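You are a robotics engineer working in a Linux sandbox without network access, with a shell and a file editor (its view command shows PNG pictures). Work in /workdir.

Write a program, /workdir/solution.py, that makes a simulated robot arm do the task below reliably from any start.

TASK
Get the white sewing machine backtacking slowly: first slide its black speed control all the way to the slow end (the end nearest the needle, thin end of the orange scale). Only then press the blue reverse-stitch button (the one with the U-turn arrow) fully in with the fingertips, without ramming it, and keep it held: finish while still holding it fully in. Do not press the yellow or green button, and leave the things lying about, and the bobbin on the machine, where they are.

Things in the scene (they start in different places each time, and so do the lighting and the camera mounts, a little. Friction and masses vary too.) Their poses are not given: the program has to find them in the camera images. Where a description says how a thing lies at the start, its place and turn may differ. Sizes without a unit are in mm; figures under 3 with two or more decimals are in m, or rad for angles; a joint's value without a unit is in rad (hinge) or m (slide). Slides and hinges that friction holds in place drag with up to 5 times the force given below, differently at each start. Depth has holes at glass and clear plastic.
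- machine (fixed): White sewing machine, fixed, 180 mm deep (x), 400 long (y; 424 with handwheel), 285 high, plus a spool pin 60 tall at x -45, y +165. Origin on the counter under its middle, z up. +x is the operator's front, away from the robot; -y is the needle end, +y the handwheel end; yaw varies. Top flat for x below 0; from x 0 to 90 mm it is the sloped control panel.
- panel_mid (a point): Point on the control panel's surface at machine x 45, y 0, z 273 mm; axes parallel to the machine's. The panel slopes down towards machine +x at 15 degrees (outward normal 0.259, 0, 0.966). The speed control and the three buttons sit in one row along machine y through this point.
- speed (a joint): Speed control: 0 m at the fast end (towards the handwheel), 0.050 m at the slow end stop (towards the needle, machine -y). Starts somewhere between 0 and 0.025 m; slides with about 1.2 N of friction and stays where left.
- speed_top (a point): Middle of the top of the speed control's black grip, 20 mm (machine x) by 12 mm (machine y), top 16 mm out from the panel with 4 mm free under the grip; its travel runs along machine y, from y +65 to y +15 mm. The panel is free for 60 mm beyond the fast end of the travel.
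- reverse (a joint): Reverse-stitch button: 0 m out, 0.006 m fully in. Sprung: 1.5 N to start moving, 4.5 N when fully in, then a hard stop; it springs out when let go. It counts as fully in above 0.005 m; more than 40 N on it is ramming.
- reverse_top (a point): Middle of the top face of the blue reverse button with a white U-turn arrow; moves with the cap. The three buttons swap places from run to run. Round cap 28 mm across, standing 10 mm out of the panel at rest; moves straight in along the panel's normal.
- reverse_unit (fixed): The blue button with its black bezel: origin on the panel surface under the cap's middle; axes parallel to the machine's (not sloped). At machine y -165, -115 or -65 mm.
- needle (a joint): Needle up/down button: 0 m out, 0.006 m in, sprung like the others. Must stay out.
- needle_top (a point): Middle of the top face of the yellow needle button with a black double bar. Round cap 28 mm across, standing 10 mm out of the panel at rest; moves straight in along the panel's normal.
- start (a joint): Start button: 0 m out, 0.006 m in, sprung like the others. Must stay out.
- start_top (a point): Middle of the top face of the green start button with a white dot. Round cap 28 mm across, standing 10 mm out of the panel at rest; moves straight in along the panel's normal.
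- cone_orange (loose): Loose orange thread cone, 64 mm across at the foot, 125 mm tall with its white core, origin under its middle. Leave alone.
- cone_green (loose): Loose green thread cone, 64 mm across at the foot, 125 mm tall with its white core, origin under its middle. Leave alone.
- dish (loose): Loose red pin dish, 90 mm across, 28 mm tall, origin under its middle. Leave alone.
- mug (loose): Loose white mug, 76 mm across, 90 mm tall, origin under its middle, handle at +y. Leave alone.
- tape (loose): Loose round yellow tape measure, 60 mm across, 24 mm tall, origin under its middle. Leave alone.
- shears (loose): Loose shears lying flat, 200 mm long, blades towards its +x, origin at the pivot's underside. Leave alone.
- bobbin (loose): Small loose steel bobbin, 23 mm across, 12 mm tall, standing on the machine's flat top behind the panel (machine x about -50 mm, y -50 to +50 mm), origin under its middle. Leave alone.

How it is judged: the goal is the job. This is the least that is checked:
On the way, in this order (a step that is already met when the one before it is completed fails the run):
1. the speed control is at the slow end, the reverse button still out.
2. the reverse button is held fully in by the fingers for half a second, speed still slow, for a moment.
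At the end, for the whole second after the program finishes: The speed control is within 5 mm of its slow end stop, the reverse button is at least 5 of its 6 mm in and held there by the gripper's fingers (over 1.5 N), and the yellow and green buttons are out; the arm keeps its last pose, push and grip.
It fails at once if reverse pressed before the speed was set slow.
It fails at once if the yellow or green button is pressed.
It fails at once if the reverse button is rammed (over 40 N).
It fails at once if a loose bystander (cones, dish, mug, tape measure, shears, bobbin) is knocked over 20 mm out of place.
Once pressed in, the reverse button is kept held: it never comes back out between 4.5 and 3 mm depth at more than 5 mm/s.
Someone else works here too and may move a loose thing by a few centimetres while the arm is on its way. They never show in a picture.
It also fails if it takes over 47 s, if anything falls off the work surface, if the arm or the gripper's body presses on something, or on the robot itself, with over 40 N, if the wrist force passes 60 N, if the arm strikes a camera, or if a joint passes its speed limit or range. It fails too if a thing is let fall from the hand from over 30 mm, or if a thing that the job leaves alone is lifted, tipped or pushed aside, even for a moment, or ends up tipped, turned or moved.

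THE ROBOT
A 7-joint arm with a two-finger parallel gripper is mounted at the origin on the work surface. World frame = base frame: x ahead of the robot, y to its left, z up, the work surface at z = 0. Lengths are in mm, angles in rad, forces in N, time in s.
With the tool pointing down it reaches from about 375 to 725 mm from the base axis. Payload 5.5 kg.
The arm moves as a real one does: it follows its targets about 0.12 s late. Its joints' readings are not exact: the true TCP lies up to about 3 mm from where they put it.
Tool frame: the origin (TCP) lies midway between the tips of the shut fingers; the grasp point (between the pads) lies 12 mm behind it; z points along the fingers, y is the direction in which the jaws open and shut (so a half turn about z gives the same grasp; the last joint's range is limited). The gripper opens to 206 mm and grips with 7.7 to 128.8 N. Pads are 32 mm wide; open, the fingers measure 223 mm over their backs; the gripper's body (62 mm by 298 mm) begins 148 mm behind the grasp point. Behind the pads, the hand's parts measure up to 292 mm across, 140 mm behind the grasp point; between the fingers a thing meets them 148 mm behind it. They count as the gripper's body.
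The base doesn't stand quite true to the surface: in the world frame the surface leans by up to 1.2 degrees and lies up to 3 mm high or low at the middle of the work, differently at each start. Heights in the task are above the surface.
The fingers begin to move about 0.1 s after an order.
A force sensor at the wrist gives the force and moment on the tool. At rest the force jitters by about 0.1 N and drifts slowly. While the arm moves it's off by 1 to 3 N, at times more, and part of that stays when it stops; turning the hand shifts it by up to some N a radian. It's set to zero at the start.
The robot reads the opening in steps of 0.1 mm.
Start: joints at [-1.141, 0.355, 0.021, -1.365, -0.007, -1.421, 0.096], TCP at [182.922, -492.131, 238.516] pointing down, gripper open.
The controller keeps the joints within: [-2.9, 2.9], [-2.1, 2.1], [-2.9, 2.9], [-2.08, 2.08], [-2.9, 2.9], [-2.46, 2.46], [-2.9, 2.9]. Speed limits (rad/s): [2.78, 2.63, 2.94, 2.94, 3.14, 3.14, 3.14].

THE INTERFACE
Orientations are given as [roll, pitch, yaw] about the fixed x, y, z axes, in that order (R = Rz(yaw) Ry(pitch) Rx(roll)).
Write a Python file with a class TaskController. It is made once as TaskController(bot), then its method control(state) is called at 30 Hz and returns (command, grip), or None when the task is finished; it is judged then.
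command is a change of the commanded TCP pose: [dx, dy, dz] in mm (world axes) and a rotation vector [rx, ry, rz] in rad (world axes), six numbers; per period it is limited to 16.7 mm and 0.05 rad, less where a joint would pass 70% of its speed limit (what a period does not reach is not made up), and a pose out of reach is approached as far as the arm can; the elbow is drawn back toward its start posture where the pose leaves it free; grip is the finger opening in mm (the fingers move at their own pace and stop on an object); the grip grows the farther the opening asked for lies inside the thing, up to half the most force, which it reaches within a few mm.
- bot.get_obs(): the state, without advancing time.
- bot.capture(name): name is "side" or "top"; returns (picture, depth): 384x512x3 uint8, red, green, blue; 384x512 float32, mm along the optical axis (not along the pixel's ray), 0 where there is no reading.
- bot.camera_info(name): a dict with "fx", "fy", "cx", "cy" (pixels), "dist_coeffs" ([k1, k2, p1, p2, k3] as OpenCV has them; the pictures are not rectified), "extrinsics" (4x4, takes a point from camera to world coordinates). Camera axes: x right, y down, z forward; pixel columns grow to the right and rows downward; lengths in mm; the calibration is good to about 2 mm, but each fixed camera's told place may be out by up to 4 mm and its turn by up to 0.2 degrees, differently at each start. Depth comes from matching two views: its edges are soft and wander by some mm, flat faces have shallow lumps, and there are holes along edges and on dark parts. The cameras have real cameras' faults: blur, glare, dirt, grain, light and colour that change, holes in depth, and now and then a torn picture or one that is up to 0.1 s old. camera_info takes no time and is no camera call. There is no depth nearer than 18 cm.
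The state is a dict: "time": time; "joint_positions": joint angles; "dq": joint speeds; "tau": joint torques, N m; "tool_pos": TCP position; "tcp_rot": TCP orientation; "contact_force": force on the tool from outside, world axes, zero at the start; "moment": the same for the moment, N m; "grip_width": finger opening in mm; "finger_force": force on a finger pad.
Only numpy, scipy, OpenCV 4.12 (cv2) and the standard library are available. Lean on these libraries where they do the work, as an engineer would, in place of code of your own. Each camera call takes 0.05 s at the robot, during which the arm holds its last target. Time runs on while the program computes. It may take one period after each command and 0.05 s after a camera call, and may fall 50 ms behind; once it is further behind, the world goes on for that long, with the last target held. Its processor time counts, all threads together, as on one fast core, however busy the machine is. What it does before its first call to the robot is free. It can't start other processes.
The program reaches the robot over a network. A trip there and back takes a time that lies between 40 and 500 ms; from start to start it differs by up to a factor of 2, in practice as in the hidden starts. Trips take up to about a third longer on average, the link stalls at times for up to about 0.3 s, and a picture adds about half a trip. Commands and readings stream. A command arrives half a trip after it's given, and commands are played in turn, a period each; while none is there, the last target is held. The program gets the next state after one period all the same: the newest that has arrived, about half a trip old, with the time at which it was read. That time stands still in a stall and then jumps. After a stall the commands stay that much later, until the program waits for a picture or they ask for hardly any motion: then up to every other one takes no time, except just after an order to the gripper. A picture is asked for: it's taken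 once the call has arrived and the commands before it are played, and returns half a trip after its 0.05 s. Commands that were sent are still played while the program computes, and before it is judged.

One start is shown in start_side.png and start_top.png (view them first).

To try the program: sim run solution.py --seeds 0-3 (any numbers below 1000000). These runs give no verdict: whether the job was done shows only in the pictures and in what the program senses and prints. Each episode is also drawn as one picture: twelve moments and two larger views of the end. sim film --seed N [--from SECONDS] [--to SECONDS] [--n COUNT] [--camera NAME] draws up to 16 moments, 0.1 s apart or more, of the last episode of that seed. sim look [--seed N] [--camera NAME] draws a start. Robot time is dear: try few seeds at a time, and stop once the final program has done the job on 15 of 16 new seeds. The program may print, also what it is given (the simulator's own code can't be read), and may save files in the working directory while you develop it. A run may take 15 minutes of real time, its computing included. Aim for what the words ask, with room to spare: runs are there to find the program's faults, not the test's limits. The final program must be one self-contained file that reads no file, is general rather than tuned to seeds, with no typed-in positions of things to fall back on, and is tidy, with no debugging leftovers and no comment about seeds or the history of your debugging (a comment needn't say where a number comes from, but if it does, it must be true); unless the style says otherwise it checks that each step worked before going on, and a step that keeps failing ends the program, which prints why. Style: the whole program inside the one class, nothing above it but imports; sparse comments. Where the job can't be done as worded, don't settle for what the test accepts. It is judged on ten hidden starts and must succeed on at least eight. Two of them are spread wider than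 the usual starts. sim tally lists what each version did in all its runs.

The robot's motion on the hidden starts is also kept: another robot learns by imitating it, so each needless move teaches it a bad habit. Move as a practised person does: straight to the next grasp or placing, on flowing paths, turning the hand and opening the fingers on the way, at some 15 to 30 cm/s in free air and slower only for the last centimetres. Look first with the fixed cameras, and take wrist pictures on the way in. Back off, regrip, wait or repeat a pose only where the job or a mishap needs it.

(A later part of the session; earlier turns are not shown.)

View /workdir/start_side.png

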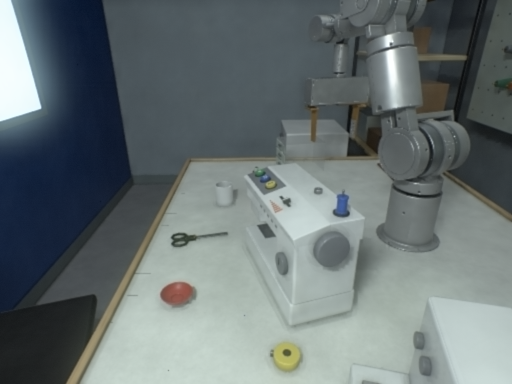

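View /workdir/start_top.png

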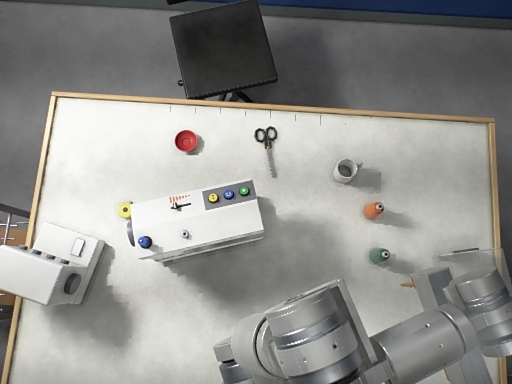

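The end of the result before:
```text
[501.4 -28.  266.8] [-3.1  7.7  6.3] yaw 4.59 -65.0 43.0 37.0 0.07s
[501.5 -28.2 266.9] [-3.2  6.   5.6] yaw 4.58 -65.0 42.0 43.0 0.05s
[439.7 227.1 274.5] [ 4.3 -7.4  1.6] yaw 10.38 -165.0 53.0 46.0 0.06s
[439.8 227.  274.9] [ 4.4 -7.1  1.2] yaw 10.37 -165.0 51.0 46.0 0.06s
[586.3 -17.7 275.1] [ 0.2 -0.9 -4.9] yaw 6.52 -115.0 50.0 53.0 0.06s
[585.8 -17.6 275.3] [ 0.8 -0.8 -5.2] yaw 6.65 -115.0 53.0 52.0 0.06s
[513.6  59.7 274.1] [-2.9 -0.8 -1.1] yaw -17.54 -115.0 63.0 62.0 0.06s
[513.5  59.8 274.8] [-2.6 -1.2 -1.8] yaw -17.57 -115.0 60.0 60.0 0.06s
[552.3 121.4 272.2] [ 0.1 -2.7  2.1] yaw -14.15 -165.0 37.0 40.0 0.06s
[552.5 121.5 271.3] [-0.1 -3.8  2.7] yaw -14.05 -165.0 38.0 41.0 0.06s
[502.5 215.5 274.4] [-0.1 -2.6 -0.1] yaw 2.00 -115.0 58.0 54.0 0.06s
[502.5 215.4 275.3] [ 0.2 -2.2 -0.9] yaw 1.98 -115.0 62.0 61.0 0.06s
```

```bash
cd /workdir; cat solution.py wrap.txt > dev.py; sim run dev.py --seeds 2; cat > log.py <<'E'
import pickle,glob,sys,numpy as np
from scipy.spatial.transform import Rotation as R
np.set_printoptions(precision=2,suppress=True,linewidth=200,floatmode='fixed')
d=pickle.load(open(sorted(glob.glob('runs/*'))[int(sys.argv[1])],'rb'));v=d['v'];o,A=v['origin'],v['axes']
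t0=float(sys.argv[3]) if len(sys.argv)>3 else 0
for i,(s,p,n) in list(enumerate(d['log']))[::int(sys.argv[2])]:
    if s['time']<t0: continue
    e=np.degrees((R.from_euler('xyz',s['tcp_rot'])*(R.from_matrix(A)*R.from_euler('x',np.pi)).inv()).magnitude())
    print(i,'%.2f'%s['time'],n[:6],(p-o)@A,(s['tool_pos']-o)@A,'F',s['contact_force']@A,'e%.1f w%.1f ff%.1f'%(e,s['grip_width'],s['finger_force']))
print(s['joint_positions'],np.abs([l[0]['dq'] for l in d['log']]).max(0))
E
python3 log.py -1 3
```

```text
seed 2: ran (16.63 s)
  peaks (forces smoothed over 0.04 s; joint_speed as a share of its limit): {'wrist_N': 32.65, 'joint_speed': 0.74}
seed 2 drawn, picture: /workdir/pics/film_7_2.png
1 run
0 0.00 follow [-431.43 -424.84 -142.02] [-432.13 -425.11 -142.99] F [0.00 0.00 0.00] e77.4 w205.7 ff0.0
3 0.45 follow [-429.34 -424.05 -139.12] [-432.13 -425.11 -142.99] F [ 0.08  0.10 -0.03] e77.4 w205.7 ff0.0
6 0.55 follow [-424.24 -422.07 -132.16] [-432.13 -425.10 -142.99] F [-0.05 -0.06  0.07] e77.4 w205.7 ff0.0
9 0.65 follow [-415.99 -418.76 -121.24] [-431.99 -424.67 -142.60] F [-0.33 -0.11 -0.78] e77.6 w189.8 ff0.0
12 0.75 follow [-404.50 -413.95 -106.72] [-429.59 -422.34 -139.09] F [-1.04 -0.74 -1.90] e77.7 w165.4 ff0.0
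15 0.85 follow [-389.49 -407.30  -88.99] [-422.05 -419.94 -129.38] F [-1.03 -0.46 -1.20] e77.5 w139.9 ff0.0
18 0.95 follow [-371.54 -398.77  -69.55] [-411.00 -416.57 -114.70] F [-0.90 -0.32 -0.34] e76.9 w114.4 ff0.0
21 1.05 follow [-352.73 -389.16  -51.19] [-397.14 -411.05  -97.43] F [-0.61 -0.96 -0.41] e75.9 w88.8 ff0.0
24 1.15 follow [-333.19 -378.43  -34.25] [-380.67 -403.45  -78.40] F [-1.03 -0.94 -0.18] e74.4 w63.1 ff0.0
27 1.25 follow [-313.02 -366.50  -18.94] [-361.99 -394.71  -57.46] F [ 0.03 -0.76 -0.76] e72.2 w37.5 ff0.0
30 1.35 follow [-292.34 -353.35   -5.42] [-342.81 -384.69  -37.26] F [-0.88 -0.36 -0.45] e69.6 w11.9 ff0.0
33 1.45 follow [-271.31 -338.97    6.20] [-323.02 -373.29  -20.47] F [ 0.19 -0.11 -0.44] e66.5 w1.5 ff0.0
36 1.55 follow [-250.17 -323.41   15.89] [-302.58 -360.62   -6.28] F [ 0.38 -0.01 -0.30] e63.1 w0.4 ff0.0
39 1.65 follow [-229.12 -306.73   23.81] [-281.69 -346.74    6.12] F [-0.12 -0.11  0.17] e59.5 w0.4 ff0.0
42 1.75 follow [-208.40 -289.04   30.23] [-260.55 -331.67   16.75] F [ 0.08 -1.12 -0.06] e55.4 w0.4 ff0.0
45 1.85 follow [-188.19 -270.42   35.58] [-239.43 -315.41   25.53] F [ 0.49  0.05 -0.22] e51.2 w0.4 ff0.0
48 1.95 follow [-168.66 -250.95   40.44] [-218.56 -298.05   32.60] F [-0.83  0.30 -0.39] e46.8 w0.4 ff0.0
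51 2.05 follow [-149.93 -230.66   45.05] [-198.19 -279.71   38.33] F [ 0.43 -0.67  0.20] e42.3 w0.4 ff0.0
54 2.15 follow [-132.06 -209.55   49.42] [-178.52 -260.48   43.25] F [ 0.11 -0.05 -0.32] e37.8 w0.4 ff0.0
57 2.25 follow [-115.10 -187.65   53.49] [-159.59 -240.49   47.88] F [-0.69 -0.08 -0.10] e33.2 w0.4 ff0.0
60 2.35 follow [ -99.13 -164.96   57.23] [-141.37 -219.77   52.35] F [0.58 0.90 0.03] e28.8 w0.4 ff0.0
63 2.45 follow [ -84.18 -141.53   60.60] [-124.01 -198.27   56.58] F [ 0.12  0.45 -0.44] e24.5 w0.4 ff0.0
66 2.55 follow [ -70.30 -117.39   63.56] [-107.63 -175.99   60.48] F [-0.50  0.35  0.13] e20.3 w0.4 ff0.0
69 2.65 follow [-57.53 -92.60  66.04] [ -92.29 -152.98   64.04] F [ 0.54  0.99 -0.56] e16.4 w0.4 ff0.0
72 2.75 follow [-45.87 -67.22  67.98] [ -78.08 -129.37   67.22] F [ 0.72  1.65 -0.90] e12.8 w0.4 ff0.0
75 2.85 follow [-35.30 -41.33  69.25] [ -65.08 -105.27   70.00] F [-0.13  1.33 -0.58] e9.6 w0.4 ff0.0
78 2.95 follow [-26.00 -15.62  69.62] [-53.60 -81.31  72.41] F [ 0.25  0.81 -0.01] e6.8 w0.4 ff0.0
81 3.05 follow [-18.37   8.12  68.85] [-42.24 -58.15  74.12] F [-0.73 -1.01  0.97] e4.9 w0.4 ff0.0
84 3.15 follow [-12.18  29.58  66.69] [-28.69 -28.07  73.20] F [ 1.51 -0.37  0.42] e3.3 w0.4 ff0.0
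87 3.25 follow [-7.19 48.43 62.59] [-20.05   3.11  73.05] F [ 0.56  2.40 -0.28] e1.4 w0.4 ff0.0
90 3.35 follow [-3.30 63.61 55.13] [-15.10  26.15  72.89] F [0.53 3.01 1.17] e1.1 w0.4 ff0.0
93 3.45 follow [-1.02 72.51 43.54] [-12.26  42.01  69.98] F [-1.37 -0.40  0.19] e0.8 w0.4 ff0.0
96 3.55 follow [-0.24 75.55 31.54] [-5.66 59.45 62.40] F [1.12 2.23 0.58] e1.0 w0.4 ff0.0
99 3.65 follow [-0.04 76.33 21.63] [-0.90 71.79 51.57] F [1.19 2.12 0.13] e0.7 w0.4 ff0.0
102 3.75 follow [-0.01 76.48 14.19] [-1.78 76.91 39.24] F [-0.37  2.81 -0.08] e0.5 w0.4 ff0.0
105 3.85 follow [-0.00 76.50  9.25] [-3.43 77.35 28.47] F [-0.67  1.58  0.01] e0.7 w0.4 ff0.0
108 3.95 follow [-0.00 76.50  6.99] [-3.15 77.29 20.50] F [ 0.15  1.11 -0.28] e0.5 w0.4 ff0.0
111 4.05 hold [-0.00 76.50  6.50] [-2.52 75.93 14.66] F [ 1.00  0.18 -0.66] e0.2 w0.4 ff0.0
114 4.15 hold [-0.00 76.50  6.50] [-2.38 73.88 10.92] F [-0.35  0.48 -0.61] e0.2 w0.4 ff0.0
117 4.25 hold [-0.00 76.50  6.50] [-2.34 73.83  8.73] F [ 0.29  0.93 -0.47] e0.2 w0.4 ff0.0
120 4.35 hold [-0.00 76.50  6.50] [-2.46 74.42  7.58] F [ 0.32  1.19 -0.47] e0.1 w0.4 ff0.0
123 4.45 hold [-0.00 76.50  6.50] [-1.90 74.45  8.23] F [0.52 1.45 0.19] e0.2 w0.4 ff0.0
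126 4.55 hold [-0.00 76.50  6.50] [-1.46 74.17  9.13] F [0.34 1.22 0.24] e0.3 w0.4 ff0.0
129 4.65 follow [-0.00 76.22  6.50] [-1.48 73.86  9.49] F [0.24 1.03 0.53] e0.4 w0.4 ff0.0
132 4.75 follow [-0.00 72.33  6.50] [-1.43 73.67  8.73] F [0.27 1.22 0.14] e0.3 w0.4 ff0.0
135 4.85 follow [-0.00 67.33  6.50] [-1.26 73.52  7.67] F [ 0.60  1.43 -0.24] e0.2 w0.4 ff0.0
138 4.95 follow [ 0.00 62.33  6.50] [-1.13 71.93  7.04] F [ 0.16  1.85 -0.47] e0.1 w0.4 ff0.0
141 5.04 follow [-0.00 57.33  6.50] [-0.94 67.80  6.87] F [-0.39  1.47 -0.71] e0.1 w0.4 ff0.0
144 5.15 follow [ 0.00 52.33  6.50] [-0.68 61.95  6.85] F [-1.63  2.17 -0.30] e0.2 w0.4 ff0.8
147 5.25 follow [ 0.00 47.33  6.50] [-0.34 56.60  6.83] F [-1.29  2.64 -0.03] e0.3 w0.4 ff0.8
150 5.35 follow [-0.00 42.40  6.50] [ 0.07 51.65  6.79] F [-1.66  2.77 -0.08] e0.3 w0.4 ff0.8
153 5.45 follow [ 0.00 39.24  6.50] [ 0.57 46.88  6.77] F [-1.45  2.55 -0.30] e0.3 w0.4 ff0.8
156 5.55 follow [ 0.00 38.50  6.50] [ 0.85 42.04  6.77] F [-0.10  2.49 -0.36] e0.4 w0.4 ff0.8
159 5.65  [ 0.00 38.10  6.50] [ 0.58 37.65  6.79] F [ 1.47  2.30 -0.34] e0.4 w0.4 ff0.7
162 5.75  [-0.00 37.70  6.50] [ 0.02 35.41  6.77] F [1.29 1.49 0.01] e0.3 w0.4 ff0.7
165 5.85  [-0.00 37.30  6.50] [-0.43 35.17  6.74] F [0.56 1.44 0.01] e0.3 w0.4 ff0.4
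168 5.95  [-0.00 36.90  6.50] [-0.81 35.17  6.75] F [ 0.50  2.13 -0.17] e0.2 w0.4 ff0.4
171 6.05  [-0.00 36.50  6.50] [-0.82 35.05  6.77] F [ 0.52  2.67 -0.65] e0.2 w0.4 ff0.7
174 6.15  [-0.00 36.10  6.50] [-0.83 34.54  6.77] F [ 1.09  2.74 -0.69] e0.2 w0.4 ff0.7
177 6.25  [-0.00 35.70  6.50] [-0.84 33.94  6.77] F [ 1.42  2.17 -0.50] e0.2 w0.4 ff0.7
180 6.35  [-0.00 35.30  6.50] [-0.89 33.41  6.78] F [ 1.38  2.40 -0.24] e0.2 w0.4 ff0.7
183 6.45  [-0.00 34.90  6.50] [-0.93 32.95  6.78] F [ 1.39  2.22 -0.29] e0.2 w0.4 ff0.7
186 6.55  [-0.00 34.50  6.50] [-0.94 32.56  6.78] F [ 1.54  2.23 -0.45] e0.2 w0.4 ff0.7
189 6.65  [-0.00 34.10  6.50] [-0.96 32.15  6.78] F [ 1.26  2.23 -0.54] e0.2 w0.4 ff0.7
192 6.75  [-0.00 33.70  6.50] [-0.97 31.75  6.79] F [ 1.60  2.40 -0.35] e0.2 w0.4 ff0.7
195 6.85  [-0.00 33.30  6.50] [-0.98 31.34  6.78] F [ 1.59  2.18 -0.01] e0.2 w0.4 ff0.7
198 6.94  [-0.00 32.90  6.50] [-0.98 30.98  6.78] F [ 1.53  2.57 -0.04] e0.2 w0.4 ff0.7
201 7.05  [-0.00 32.50  6.50] [-0.99 30.54  6.78] F [ 1.35  2.27 -0.03] e0.2 w0.4 ff0.7
204 7.15  [-0.00 32.10  6.50] [-0.98 30.17  6.78] F [1.34 4.07 0.48] e0.2 w0.4 ff1.6
207 7.25  [-0.00 31.70  6.50] [-0.97 30.14  6.77] F [0.57 5.67 0.71] e0.2 w0.4 ff2.3
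210 7.35  [-0.00 31.30  6.50] [-0.97 30.12  6.77] F [0.26 7.86 1.54] e0.2 w0.4 ff3.3
213 7.45  [-0.00 30.90  6.50] [-0.97 30.09  6.78] F [-0.04  9.40  1.98] e0.1 w0.4 ff4.1
216 7.55  [-0.00 30.50  6.50] [-0.97 30.07  6.77] F [-0.40 11.07  2.55] e0.1 w0.4 ff5.0
219 7.65  [-0.00 30.10  6.50] [-0.97 30.04  6.77] F [-0.89 12.64  2.90] e0.2 w0.4 ff5.8
222 7.75 hold [-0.00 30.10  6.50] [-0.97 30.02  6.77] F [-1.19 14.44  3.24] e0.2 w0.4 ff6.7
225 7.85 hold [-0.00 30.10  6.50] [-0.98 30.00  6.77] F [-1.50 16.08  3.82] e0.2 w0.4 ff7.5
228 7.95 hold [-0.00 30.10  6.50] [-0.98 30.00  6.78] F [-1.65 16.36  3.94] e0.2 w0.4 ff7.7
231 8.05 hold [-0.00 30.10  6.50] [-0.98 30.01  6.78] F [-1.56 16.14  3.92] e0.2 w0.4 ff7.6
234 8.15 hold [-0.00 30.10  6.50] [-0.98 30.01  6.78] F [-1.30 16.18  3.89] e0.2 w0.4 ff7.6
237 8.25 hold [-0.00 30.10  6.50] [-0.99 30.01  6.78] F [-1.64 16.21  3.94] e0.2 w0.4 ff7.6
240 8.35 hold [-0.00 30.10  6.50] [-0.99 30.01  6.78] F [-1.50 16.21  4.09] e0.2 w0.4 ff7.6
243 8.45 hold [-0.00 30.10  6.50] [-0.99 30.01  6.78] F [-1.53 16.17  3.94] e0.2 w0.4 ff7.6
246 8.55 hold [-0.00 30.10  6.50] [-1.00 30.02  6.78] F [-1.53 16.20  3.93] e0.2 w0.4 ff7.6
249 8.65 hold [-0.00 30.10  6.50] [-0.99 30.01  6.78] F [-1.41 16.22  3.98] e0.2 w0.4 ff7.6
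252 8.75 follow [-0.00 31.56  8.50] [-1.00 30.01  6.78] F [-1.66 16.25  3.99] e0.2 w0.4 ff7.6
255 8.85 follow [-0.00 30.85 15.73] [-1.00 30.02  6.79] F [-1.30 16.24  3.78] e0.2 w0.4 ff7.6
258 8.95 follow [-0.00 22.02 24.38] [-1.31 30.27  7.17] F [ 2.21  3.15 -2.20] e0.2 w0.4 ff0.9
261 9.05 follow [-0.00  6.02 31.35] [-4.00 29.77 10.81] F [  2.39  18.36 -15.23] e0.4 w0.4 ff8.4
264 9.15 follow [  0.00 -13.44  35.88] [-4.82 24.84 19.28] F [ 0.58  2.96 -1.78] e0.4 w0.4 ff0.0
267 9.25 follow [ -0.00 -33.27  38.50] [-3.77 12.08 29.39] F [0.94 3.79 0.16] e0.4 w0.4 ff0.0
270 9.35 follow [ -0.00 -53.00  39.65] [-2.72 -7.48 36.37] F [-1.27  0.03  2.92] e1.0 w0.4 ff0.0
273 9.45 follow [  0.00 -70.68  39.31] [  3.40 -19.34  36.00] F [0.68 1.44 1.36] e1.0 w0.4 ff0.0
276 9.55 follow [ -0.00 -85.76  37.61] [  2.89 -32.89  33.85] F [ 1.32  2.10 -1.41] e0.5 w0.4 ff0.0
279 9.65 follow [  0.00 -98.05  34.55] [  0.37 -52.69  34.72] F [ 1.82 -0.20 -2.26] e0.7 w0.4 ff0.0
282 9.75 follow [   0.00 -107.20   30.15] [ -0.86 -71.31  37.38] F [-0.36 -0.29  1.02] e0.4 w0.4 ff0.0
285 9.85 follow [  -0.00 -112.67   24.82] [ -0.03 -84.62  35.81] F [-0.19  0.02  0.37] e0.6 w0.4 ff0.0
288 9.95 follow [   0.00 -114.68   20.08] [ -1.56 -94.93  30.75] F [-1.96  0.28  2.57] e0.7 w0.4 ff0.0
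291 10.05 follow [  -0.00 -114.99   17.41] [  -0.47 -102.44   22.59] F [ 1.08  0.93 -0.36] e0.8 w0.4 ff0.0
294 10.15  [  -0.00 -115.00   16.87] [  -2.47 -109.42   16.47] F [-0.02 -0.02 -1.36] e0.8 w0.4 ff0.0
297 10.25  [  -0.00 -115.00   16.47] [  -4.53 -112.29   13.41] F [-0.03  0.68 -0.83] e0.9 w0.4 ff0.0
300 10.35  [  -0.00 -115.00   16.07] [  -5.72 -114.32   12.35] F [-0.42  0.30 -0.51] e1.0 w0.4 ff0.0
303 10.45  [  -0.00 -115.00   15.67] [  -5.53 -114.45   11.47] F [ 0.05  0.80 -0.42] e1.0 w0.4 ff0.0
306 10.55  [  -0.00 -115.00   15.27] [  -4.41 -113.58   11.15] F [ 0.02  0.95 -0.53] e0.8 w0.4 ff0.0
309 10.65  [  -0.00 -115.00   14.87] [  -2.74 -112.58   11.54] F [ 0.67  1.10 -0.50] e0.6 w0.4 ff0.0
312 10.75  [  -0.00 -115.00   14.47] [  -2.02 -111.93   12.54] F [ 0.52  1.17 -0.41] e0.4 w0.4 ff0.0
315 10.85  [  -0.00 -115.00   14.07] [  -1.70 -111.79   13.28] F [ 0.02  0.73 -0.11] e0.2 w0.4 ff0.0
318 10.95  [  -0.00 -115.00   13.67] [  -1.44 -111.85   13.42] F [ 0.06  0.53 -0.23] e0.2 w0.4 ff0.0
321 11.05  [  -0.00 -115.00   13.27] [  -1.09 -111.57   13.25] F [ 0.20  0.78 -0.19] e0.2 w0.4 ff0.0
324 11.15  [  -0.00 -115.00   12.87] [  -1.05 -111.74   12.91] F [ 0.21  0.81 -0.49] e0.2 w0.4 ff0.0
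327 11.25  [  -0.00 -115.00   12.47] [  -1.17 -112.02   12.45] F [-0.15  0.90 -0.38] e0.2 w0.4 ff0.0
330 11.35  [  -0.00 -115.00   12.07] [  -1.21 -111.98   11.97] F [-0.01  0.70 -0.11] e0.2 w0.4 ff0.0
333 11.45  [  -0.00 -115.00   11.67] [  -1.22 -111.79   11.49] F [-0.16  0.67 -0.24] e0.2 w0.4 ff0.0
336 11.55  [  -0.00 -115.00   11.27] [  -1.21 -111.66   11.02] F [-0.06  0.86 -0.10] e0.1 w0.4 ff0.0
339 11.65  [  -0.00 -115.00   10.87] [  -1.12 -111.66   10.73] F [-0.17  0.69 -0.09] e0.2 w0.4 ff0.0
342 11.75  [  -0.00 -115.00   10.47] [  -1.05 -111.71   10.44] F [ 0.18  0.77 -0.01] e0.2 w0.4 ff0.0
345 11.85  [  -0.00 -115.00   10.07] [  -1.04 -111.73   10.06] F [0.21 0.71 0.16] e0.2 w0.4 ff0.0
348 11.95  [  -0.00 -115.00    9.67] [  -1.04 -111.73    9.64] F [0.08 0.76 0.38] e0.2 w0.4 ff0.0
351 12.05  [  -0.00 -115.00    9.27] [  -1.03 -111.72    9.24] F [0.33 0.67 0.12] e0.2 w0.4 ff0.0
354 12.15  [  -0.00 -115.00    8.87] [  -1.03 -111.73    8.85] F [0.29 1.02 0.02] e0.2 w0.4 ff0.0
357 12.25  [  -0.00 -115.00    8.47] [  -1.03 -111.74    8.47] F [0.45 0.99 1.26] e0.2 w0.4 ff0.7
360 12.35  [  -0.00 -115.00    8.07] [  -1.02 -111.74    8.13] F [0.42 0.79 1.56] e0.2 w0.4 ff0.8
363 12.45  [  -0.00 -115.00    7.67] [  -1.02 -111.73    7.75] F [0.26 0.89 1.67] e0.2 w0.4 ff0.9
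366 12.55  [  -0.00 -115.00    7.27] [  -1.03 -111.73    7.35] F [0.24 0.68 1.71] e0.2 w0.4 ff1.0
369 12.65  [  -0.00 -115.00    6.87] [  -1.03 -111.73    6.97] F [0.07 0.81 1.99] e0.2 w0.4 ff1.1
372 12.75  [  -0.00 -115.00    6.47] [  -1.03 -111.73    6.62] F [0.31 0.95 2.24] e0.2 w0.4 ff1.2
375 12.85  [  -0.00 -115.00    6.07] [  -1.03 -111.74    6.27] F [-0.04  1.04  2.55] e0.2 w0.4 ff1.3
378 12.95  [  -0.00 -115.00    5.67] [  -1.03 -111.73    5.93] F [0.33 0.69 2.61] e0.2 w0.4 ff1.4
381 13.05  [  -0.00 -115.00    5.27] [  -1.03 -111.72    5.61] F [0.57 1.17 2.72] e0.2 w0.4 ff1.4
384 13.15  [  -0.00 -115.00    4.87] [  -1.04 -111.74    5.30] F [0.64 0.98 2.97] e0.2 w0.4 ff1.5
387 13.25  [  -0.00 -115.00    4.47] [  -1.04 -111.73    5.00] F [0.42 1.23 3.26] e0.2 w0.4 ff1.6
390 13.35  [  -0.00 -115.00    4.07] [  -1.04 -111.73    4.69] F [0.83 0.99 2.99] e0.2 w0.4 ff1.7
393 13.45  [  -0.00 -115.00    3.67] [  -1.04 -111.73    4.41] F [0.78 0.93 3.24] e0.2 w0.4 ff1.7
396 13.54  [  -0.00 -115.00    3.27] [  -1.04 -111.73    4.15] F [0.96 1.16 3.51] e0.2 w0.4 ff1.8
399 13.65  [  -0.00 -115.00    2.87] [  -1.05 -111.73    3.84] F [1.73 1.21 3.76] e0.2 w0.4 ff1.9
402 13.75  [  -0.00 -115.00    2.47] [  -1.06 -111.73    3.56] F [2.07 1.27 3.73] e0.2 w0.4 ff2.0
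405 13.85  [  -0.00 -115.00    2.07] [  -1.05 -111.73    3.28] F [2.48 0.93 3.85] e0.2 w0.4 ff2.0
408 13.95  [  -0.00 -115.00    1.67] [  -1.06 -111.73    3.00] F [2.98 1.22 3.87] e0.2 w0.4 ff2.1
411 14.05  [  -0.00 -115.00    1.27] [  -1.07 -111.73    2.65] F [3.35 1.34 4.56] e0.3 w0.4 ff2.3
414 14.15 hold [  -0.00 -115.00    1.27] [  -1.07 -111.73    2.32] F [ 2.40  2.98 23.42] e0.3 w0.4 ff11.9
417 14.25 hold [  -0.00 -115.00    1.27] [  -1.07 -111.74    2.29] F [ 2.13  3.23 25.75] e0.3 w0.4 ff13.0
420 14.35 hold [  -0.00 -115.00    1.27] [  -1.07 -111.73    2.35] F [ 2.79  3.30 22.57] e0.3 w0.4 ff11.4
423 14.45 hold [  -0.00 -115.00    1.27] [  -1.00 -111.75    2.32] F [-3.83  4.74 24.99] e0.3 w0.4 ff12.6
426 14.55 hold [  -0.00 -115.00    1.27] [  -0.92 -111.77    2.29] F [-11.52   7.07  26.85] e0.3 w0.4 ff13.6
429 14.65 hold [  -0.00 -115.00    1.27] [  -0.87 -111.77    2.30] F [-15.28   8.16  27.58] e0.3 w0.4 ff13.8
432 14.75 hold [  -0.00 -115.00    1.27] [  -0.88 -111.77    2.29] F [-14.74   8.08  27.38] e0.3 w0.4 ff13.8
435 14.85 hold [  -0.00 -115.00    1.27] [  -0.89 -111.77    2.30] F [-15.04   8.26  27.18] e0.3 w0.4 ff13.7
438 14.95 hold [  -0.00 -115.00    1.27] [  -0.88 -111.76    2.30] F [-14.96   8.51  27.32] e0.3 w0.4 ff13.8
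441 15.05 hold [  -0.00 -115.00    1.27] [  -0.89 -111.77    2.30] F [-14.87   8.47  27.28] e0.3 w0.4 ff13.8
[-0.27  0.84  0.65 -0.46 -0.51 -2.17 -0.10] [0.91 0.43 2.18 1.21 1.73 0.78 0.60]
```

View /workdir/pics/film_7_2.png

```bash
cd /workdir; cat > fk.py <<'E'
import pickle,glob,numpy as np
from scipy.spatial.transform import Rotation as R
from scipy.optimize import least_squares
np.set_printoptions(precision=3,suppress=True,linewidth=200)
d=pickle.load(open(sorted(glob.glob('runs/*'))[0],'rb'))
L=d['log'][::4]
q=np.array([l[0]['joint_positions'] for l in L]);p=np.array([l[0]['tool_pos'] for l in L]);r=R.from_euler('xyz',[l[0]['tcp_rot'] for l in L])
print(q[::3])
import itertools
res=[]
for sg in itertools.product((1,-1),repeat=7):
    Rs=[];c=R.identity(len(q))
    for i,a in enumerate('zyzyzyz'):
        c=c*R.from_euler(a,(q[:,i]*sg[i])[:,None]);Rs.append(c)
    e=(c.inv()*r);res.append(((e*e[0].inv()).magnitude().max(),sg,Rs,e[0].as_rotvec()))
res.sort(key=lambda x:x[0])
for x in res[:3]:print(x[0],x[1],x[3])
Rs=res[0][2]
A=np.stack([np.tile([0,0,1.],(len(q),1))]+[Rs[i].apply([0,0,1.]) for i in (1,3,5)],-1).reshape(-1,4)
x=np.linalg.lstsq(A,p.ravel(),rcond=None)[0];print(x,abs(A@x-p.ravel()).max())
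E
python3 fk.py
```

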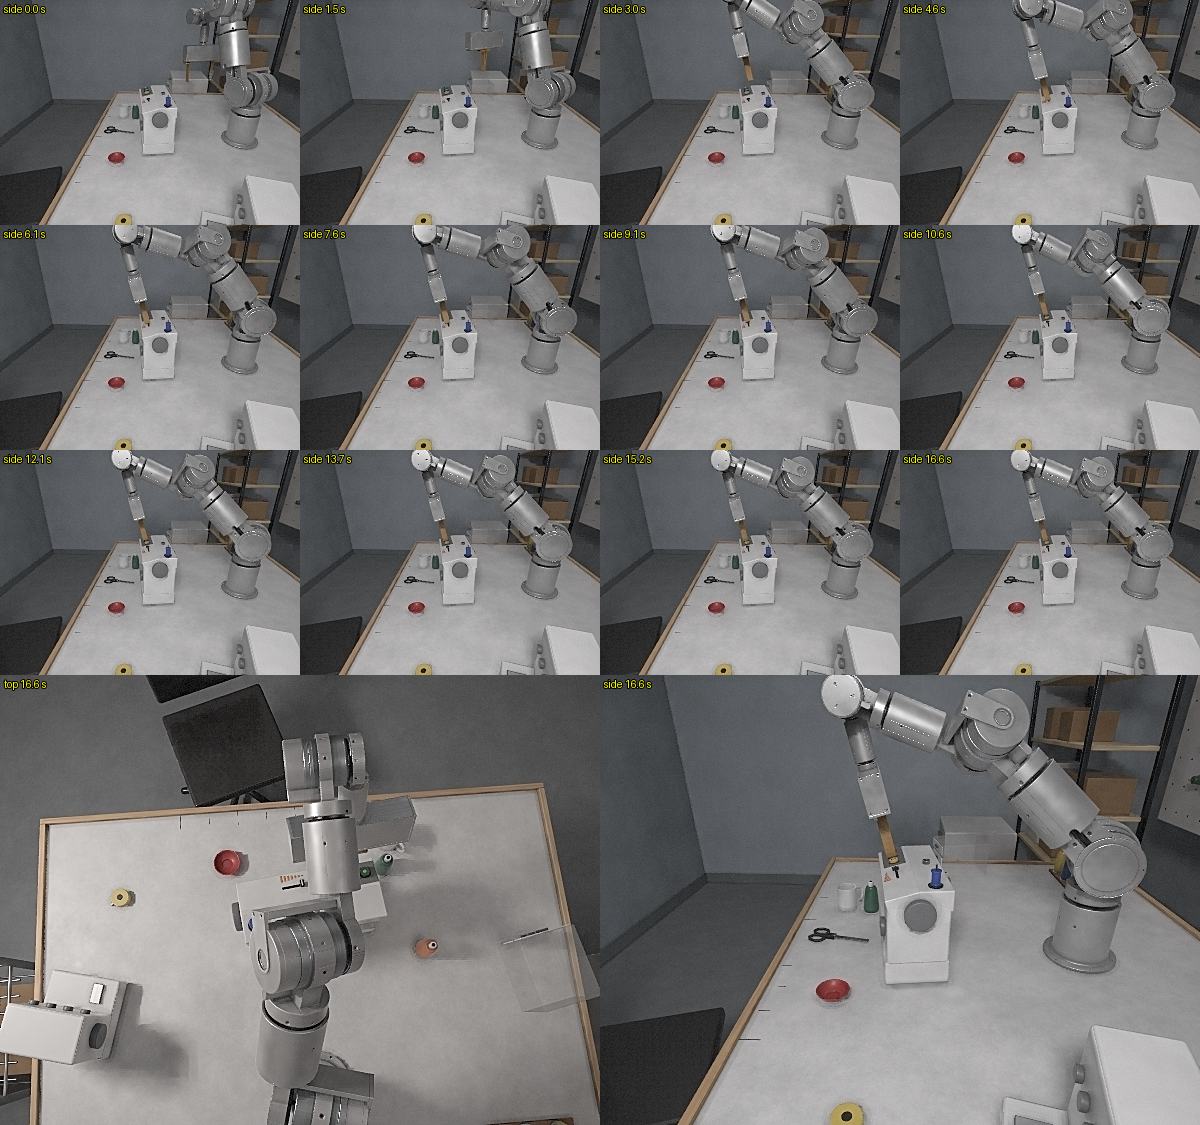

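```text
[[-1.14   0.355  0.021 -1.366 -0.007 -1.421  0.096]
 [-1.134  0.355  0.023 -1.358 -0.007 -1.435  0.11 ]
 [-1.044  0.34   0.08  -1.247 -0.03  -1.564  0.196]
 [-0.903  0.366  0.194 -1.07  -0.083 -1.75   0.234]
 [-0.738  0.44   0.318 -0.913 -0.155 -1.902  0.203]
 [-0.554  0.539  0.437 -0.76  -0.244 -2.036  0.133]
 [-0.348  0.664  0.566 -0.543 -0.372 -2.197  0.064]
 [-0.184  0.794  0.984 -0.296 -0.767 -2.393  0.068]
 [-0.183  0.798  1.277 -0.435 -0.847 -2.382  0.274]
 [-0.209  0.708  1.    -0.739 -0.517 -2.14   0.356]
 [-0.182  0.694  0.872 -0.771 -0.44  -2.079  0.325]
 [-0.14   0.697  0.782 -0.738 -0.403 -2.072  0.292]
 [-0.122  0.708  0.71  -0.71  -0.378 -2.071  0.248]
 [-0.121  0.719  0.652 -0.68  -0.364 -2.072  0.196]
 [-0.108  0.728  0.605 -0.658 -0.347 -2.078  0.169]
 [-0.093  0.734  0.567 -0.641 -0.33  -2.079  0.153]
 [-0.081  0.74   0.535 -0.627 -0.316 -2.081  0.14 ]
 [-0.071  0.745  0.508 -0.615 -0.304 -2.082  0.129]
 [-0.063  0.75   0.487 -0.605 -0.292 -2.084  0.119]
 [-0.056  0.754  0.469 -0.596 -0.281 -2.085  0.111]
 [-0.05   0.757  0.453 -0.59  -0.273 -2.086  0.106]
 [-0.044  0.759  0.44  -0.584 -0.266 -2.086  0.102]
 [-0.033  0.792  0.458 -0.482 -0.304 -2.163  0.085]
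 [-0.18   0.867  1.004 -0.294 -0.812 -2.352  0.006]
 [-0.406  0.882  1.442 -0.429 -1.106 -2.394  0.009]
 [-0.434  0.839  1.19  -0.547 -0.851 -2.282  0.03 ]
 [-0.391  0.836  1.082 -0.509 -0.791 -2.26  -0.004]
 [-0.375  0.831  1.027 -0.5   -0.756 -2.245 -0.016]
 [-0.363  0.829  0.982 -0.5   -0.726 -2.234 -0.024]
 [-0.351  0.828  0.937 -0.496 -0.696 -2.223 -0.033]
 [-0.338  0.828  0.892 -0.492 -0.666 -2.213 -0.042]
 [-0.326  0.828  0.848 -0.489 -0.638 -2.203 -0.05 ]
 [-0.314  0.828  0.806 -0.486 -0.61  -2.193 -0.059]
 [-0.303  0.828  0.766 -0.483 -0.583 -2.184 -0.067]
 [-0.293  0.828  0.727 -0.482 -0.556 -2.174 -0.075]
 [-0.282  0.829  0.691 -0.478 -0.533 -2.167 -0.082]
 [-0.271  0.833  0.666 -0.465 -0.52  -2.168 -0.09 ]]
1.065663128460478e-15 (1, 1, 1, -1, 1, -1, 1) [ 0.    -0.    -3.142]
0.5209257514492827 (1, 1, 1, -1, 1, -1, -1) [ 0.    -0.    -2.951]
0.5395292479564674 (1, -1, 1, 1, 1, 1, 1) [-0.003 -0.    -3.142]
[184.306 588.026 326.173 440.188] 43.03770801534958
```

```bash
cd /workdir; cat >> fk.py <<'E'
A=np.stack([np.tile([0,0,1.],(len(q),1))]+[Rs[i].apply(v) for i in (1,3,5) for v in ([0,0,1.],[1.,0,0])]+[Rs[i].apply([1.,0,0]) for i in (0,2,4)],-1).reshape(len(q)*3,-1)
x=np.linalg.lstsq(A,p.ravel(),rcond=None)[0];print(x,abs(A@x-p.ravel()).max())
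def fk(q):
    c=R.identity();Rs=[]
    for i,a in enumerate('zyzyzyz'):
        c=c*R.from_euler(a,q[i]*res[0][1][i]);Rs.append(c)
    return np.stack([[0,0,1.]]+[Rs[i].apply(v) for i in (1,3,5) for v in ([0,0,1.],[1.,0,0])]+[Rs[i].apply([1.,0,0]) for i in (0,2,4)],-1)@x
for r_ in (400,450,500,550,600,650,700):
  for z in (280,330):
    o=[]
    for t in (0,5,8,15):
        def f(u):
            return np.r_[fk([0,u[0],0,u[1],0,u[2],0])[[0,2]]-[r_,z],300*(u[0]-u[1]-u[2]-np.pi-np.radians(t))]
        s=least_squares(f,[.5,-1,-1.6]);o.append('%5.2f %5.2f%s'%(s.x[1],s.x[2],'!' if s.cost>1 else ' '))
    print(r_,z,' | '.join(o))
E
python3 fk.py | tail -16; python3 log.py -1 1 13.9 | head -24; python3 - <<'E'
import pickle,glob,cv2
d=pickle.load(open(sorted(glob.glob('/workdir/runs/*'))[0],'rb'))
cv2.imwrite('/workdir/pics/v.png',cv2.resize(d['caps'][-1][1][100:200,200:320,::-1],None,fx=8,fy=8,interpolation=cv2.INTER_CUBIC))
E
```

View /workdir/pics/v.png

```text
[184.306 588.026 326.173 440.188] 43.03770801534958
[ 237.536  306.792   59.249  282.836 -148.634   96.335   72.062   64.039   96.114  232.313] 39.19882968098345
400 280 -1.85 -1.27  | -1.82 -1.35  | -1.81 -1.40  | -1.78 -1.51 
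400 330 -1.77 -1.42  | -1.75 -1.50  | -1.74 -1.55  | -1.71 -1.65 
450 280 -1.63 -1.36  | -1.61 -1.44  | -1.59 -1.49  | -1.56 -1.61 
450 330 -1.55 -1.50  | -1.53 -1.58  | -1.51 -1.63  | -1.49 -1.74 
500 280 -1.39 -1.47  | -1.35 -1.56  | -1.33 -1.61  | -1.29 -1.73 
500 330 -1.30 -1.61  | -1.27 -1.70  | -1.25 -1.75  | -1.21 -1.87 
550 280 -1.09 -1.61  | -1.04 -1.71  | -1.01 -1.77  | -0.95 -1.90 
550 330 -0.98 -1.75  | -0.93 -1.85  | -0.90 -1.91  | -0.85 -2.04 
600 280 -0.62 -1.85  | -0.51 -1.98  | -0.43 -2.06  | -0.18 -2.30!
600 330 -0.35 -2.07  | -0.18 -2.23! | -0.18 -2.27! | -0.18 -2.37!
650 280 -0.18 -2.04! | -0.18 -2.11! | -0.18 -2.16! | -0.18 -2.26!
650 330 -0.18 -2.11! | -0.18 -2.18! | -0.18 -2.23! | -0.18 -2.33!
700 280 -0.18 -1.99! | -0.18 -2.06! | -0.18 -2.11! | -0.18 -2.22!
700 330 -0.18 -2.05! | -0.18 -2.13! | -0.18 -2.17! | -0.18 -2.29!
407 13.92  [  -0.00 -115.00    1.80] [  -1.06 -111.72    3.09] F [3.01 1.23 3.84] e0.2 w0.4 ff2.1
408 13.95  [  -0.00 -115.00    1.67] [  -1.06 -111.73    3.00] F [2.98 1.22 3.87] e0.2 w0.4 ff2.1
409 13.97  [  -0.00 -115.00    1.53] [  -1.06 -111.73    2.94] F [3.14 1.18 3.78] e0.3 w0.4 ff2.1
410 14.02  [  -0.00 -115.00    1.40] [  -1.06 -111.73    2.81] F [2.99 1.02 4.08] e0.3 w0.4 ff2.1
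411 14.05  [  -0.00 -115.00    1.27] [  -1.07 -111.73    2.65] F [3.35 1.34 4.56] e0.3 w0.4 ff2.3
412 14.08 hold [  -0.00 -115.00    1.27] [  -1.07 -111.73    2.47] F [ 2.95  2.19 14.16] e0.2 w0.4 ff7.3
413 14.12 hold [  -0.00 -115.00    1.27] [  -1.07 -111.74    2.35] F [ 2.76  3.00 21.51] e0.3 w0.4 ff11.0
414 14.15 hold [  -0.00 -115.00    1.27] [  -1.07 -111.73    2.32] F [ 2.40  2.98 23.42] e0.3 w0.4 ff11.9
415 14.18 hold [  -0.00 -115.00    1.27] [  -1.06 -111.74    2.33] F [ 2.04  2.86 23.21] e0.3 w0.4 ff11.8
416 14.22 hold [  -0.00 -115.00    1.27] [  -1.06 -111.74    2.32] F [ 1.85  2.97 23.98] e0.3 w0.4 ff12.2
417 14.25 hold [  -0.00 -115.00    1.27] [  -1.07 -111.74    2.29] F [ 2.13  3.23 25.75] e0.3 w0.4 ff13.0
418 14.28 hold [  -0.00 -115.00    1.27] [  -1.07 -111.74    2.29] F [ 2.61  3.57 25.81] e0.3 w0.4 ff13.1
419 14.32 hold [  -0.00 -115.00    1.27] [  -1.07 -111.73    2.33] F [ 2.86  3.72 23.77] e0.3 w0.4 ff11.9
420 14.35 hold [  -0.00 -115.00    1.27] [  -1.07 -111.73    2.35] F [ 2.79  3.30 22.57] e0.3 w0.4 ff11.4
421 14.38 hold [  -0.00 -115.00    1.27] [  -1.07 -111.73    2.35] F [ 2.44  3.25 22.85] e0.3 w0.4 ff11.5
422 14.42 hold [  -0.00 -115.00    1.27] [  -1.04 -111.74    2.33] F [-0.02  3.83 23.77] e0.3 w0.4 ff12.0
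423 14.45 hold [  -0.00 -115.00    1.27] [  -1.00 -111.75    2.32] F [-3.83  4.74 24.99] e0.3 w0.4 ff12.6
424 14.48 hold [  -0.00 -115.00    1.27] [  -0.96 -111.76    2.31] F [-7.39  5.67 25.98] e0.3 w0.4 ff13.1
425 14.52 hold [  -0.00 -115.00    1.27] [  -0.94 -111.76    2.30] F [-9.71  6.42 26.46] e0.3 w0.4 ff13.4
426 14.55 hold [  -0.00 -115.00    1.27] [  -0.92 -111.77    2.29] F [-11.52   7.07  26.85] e0.3 w0.4 ff13.6
427 14.58 hold [  -0.00 -115.00    1.27] [  -0.90 -111.77    2.30] F [-12.80   7.57  27.09] e0.3 w0.4 ff13.7
428 14.62 hold [  -0.00 -115.00    1.27] [  -0.89 -111.77    2.29] F [-14.09   8.02  27.41] e0.3 w0.4 ff13.8
429 14.65 hold [  -0.00 -115.00    1.27] [  -0.87 -111.77    2.30] F [-15.28   8.16  27.58] e0.3 w0.4 ff13.8
430 14.68 hold [  -0.00 -115.00    1.27] [  -0.87 -111.78    2.29] F [-15.65   8.45  27.57] e0.3 w0.4 ff13.9
```

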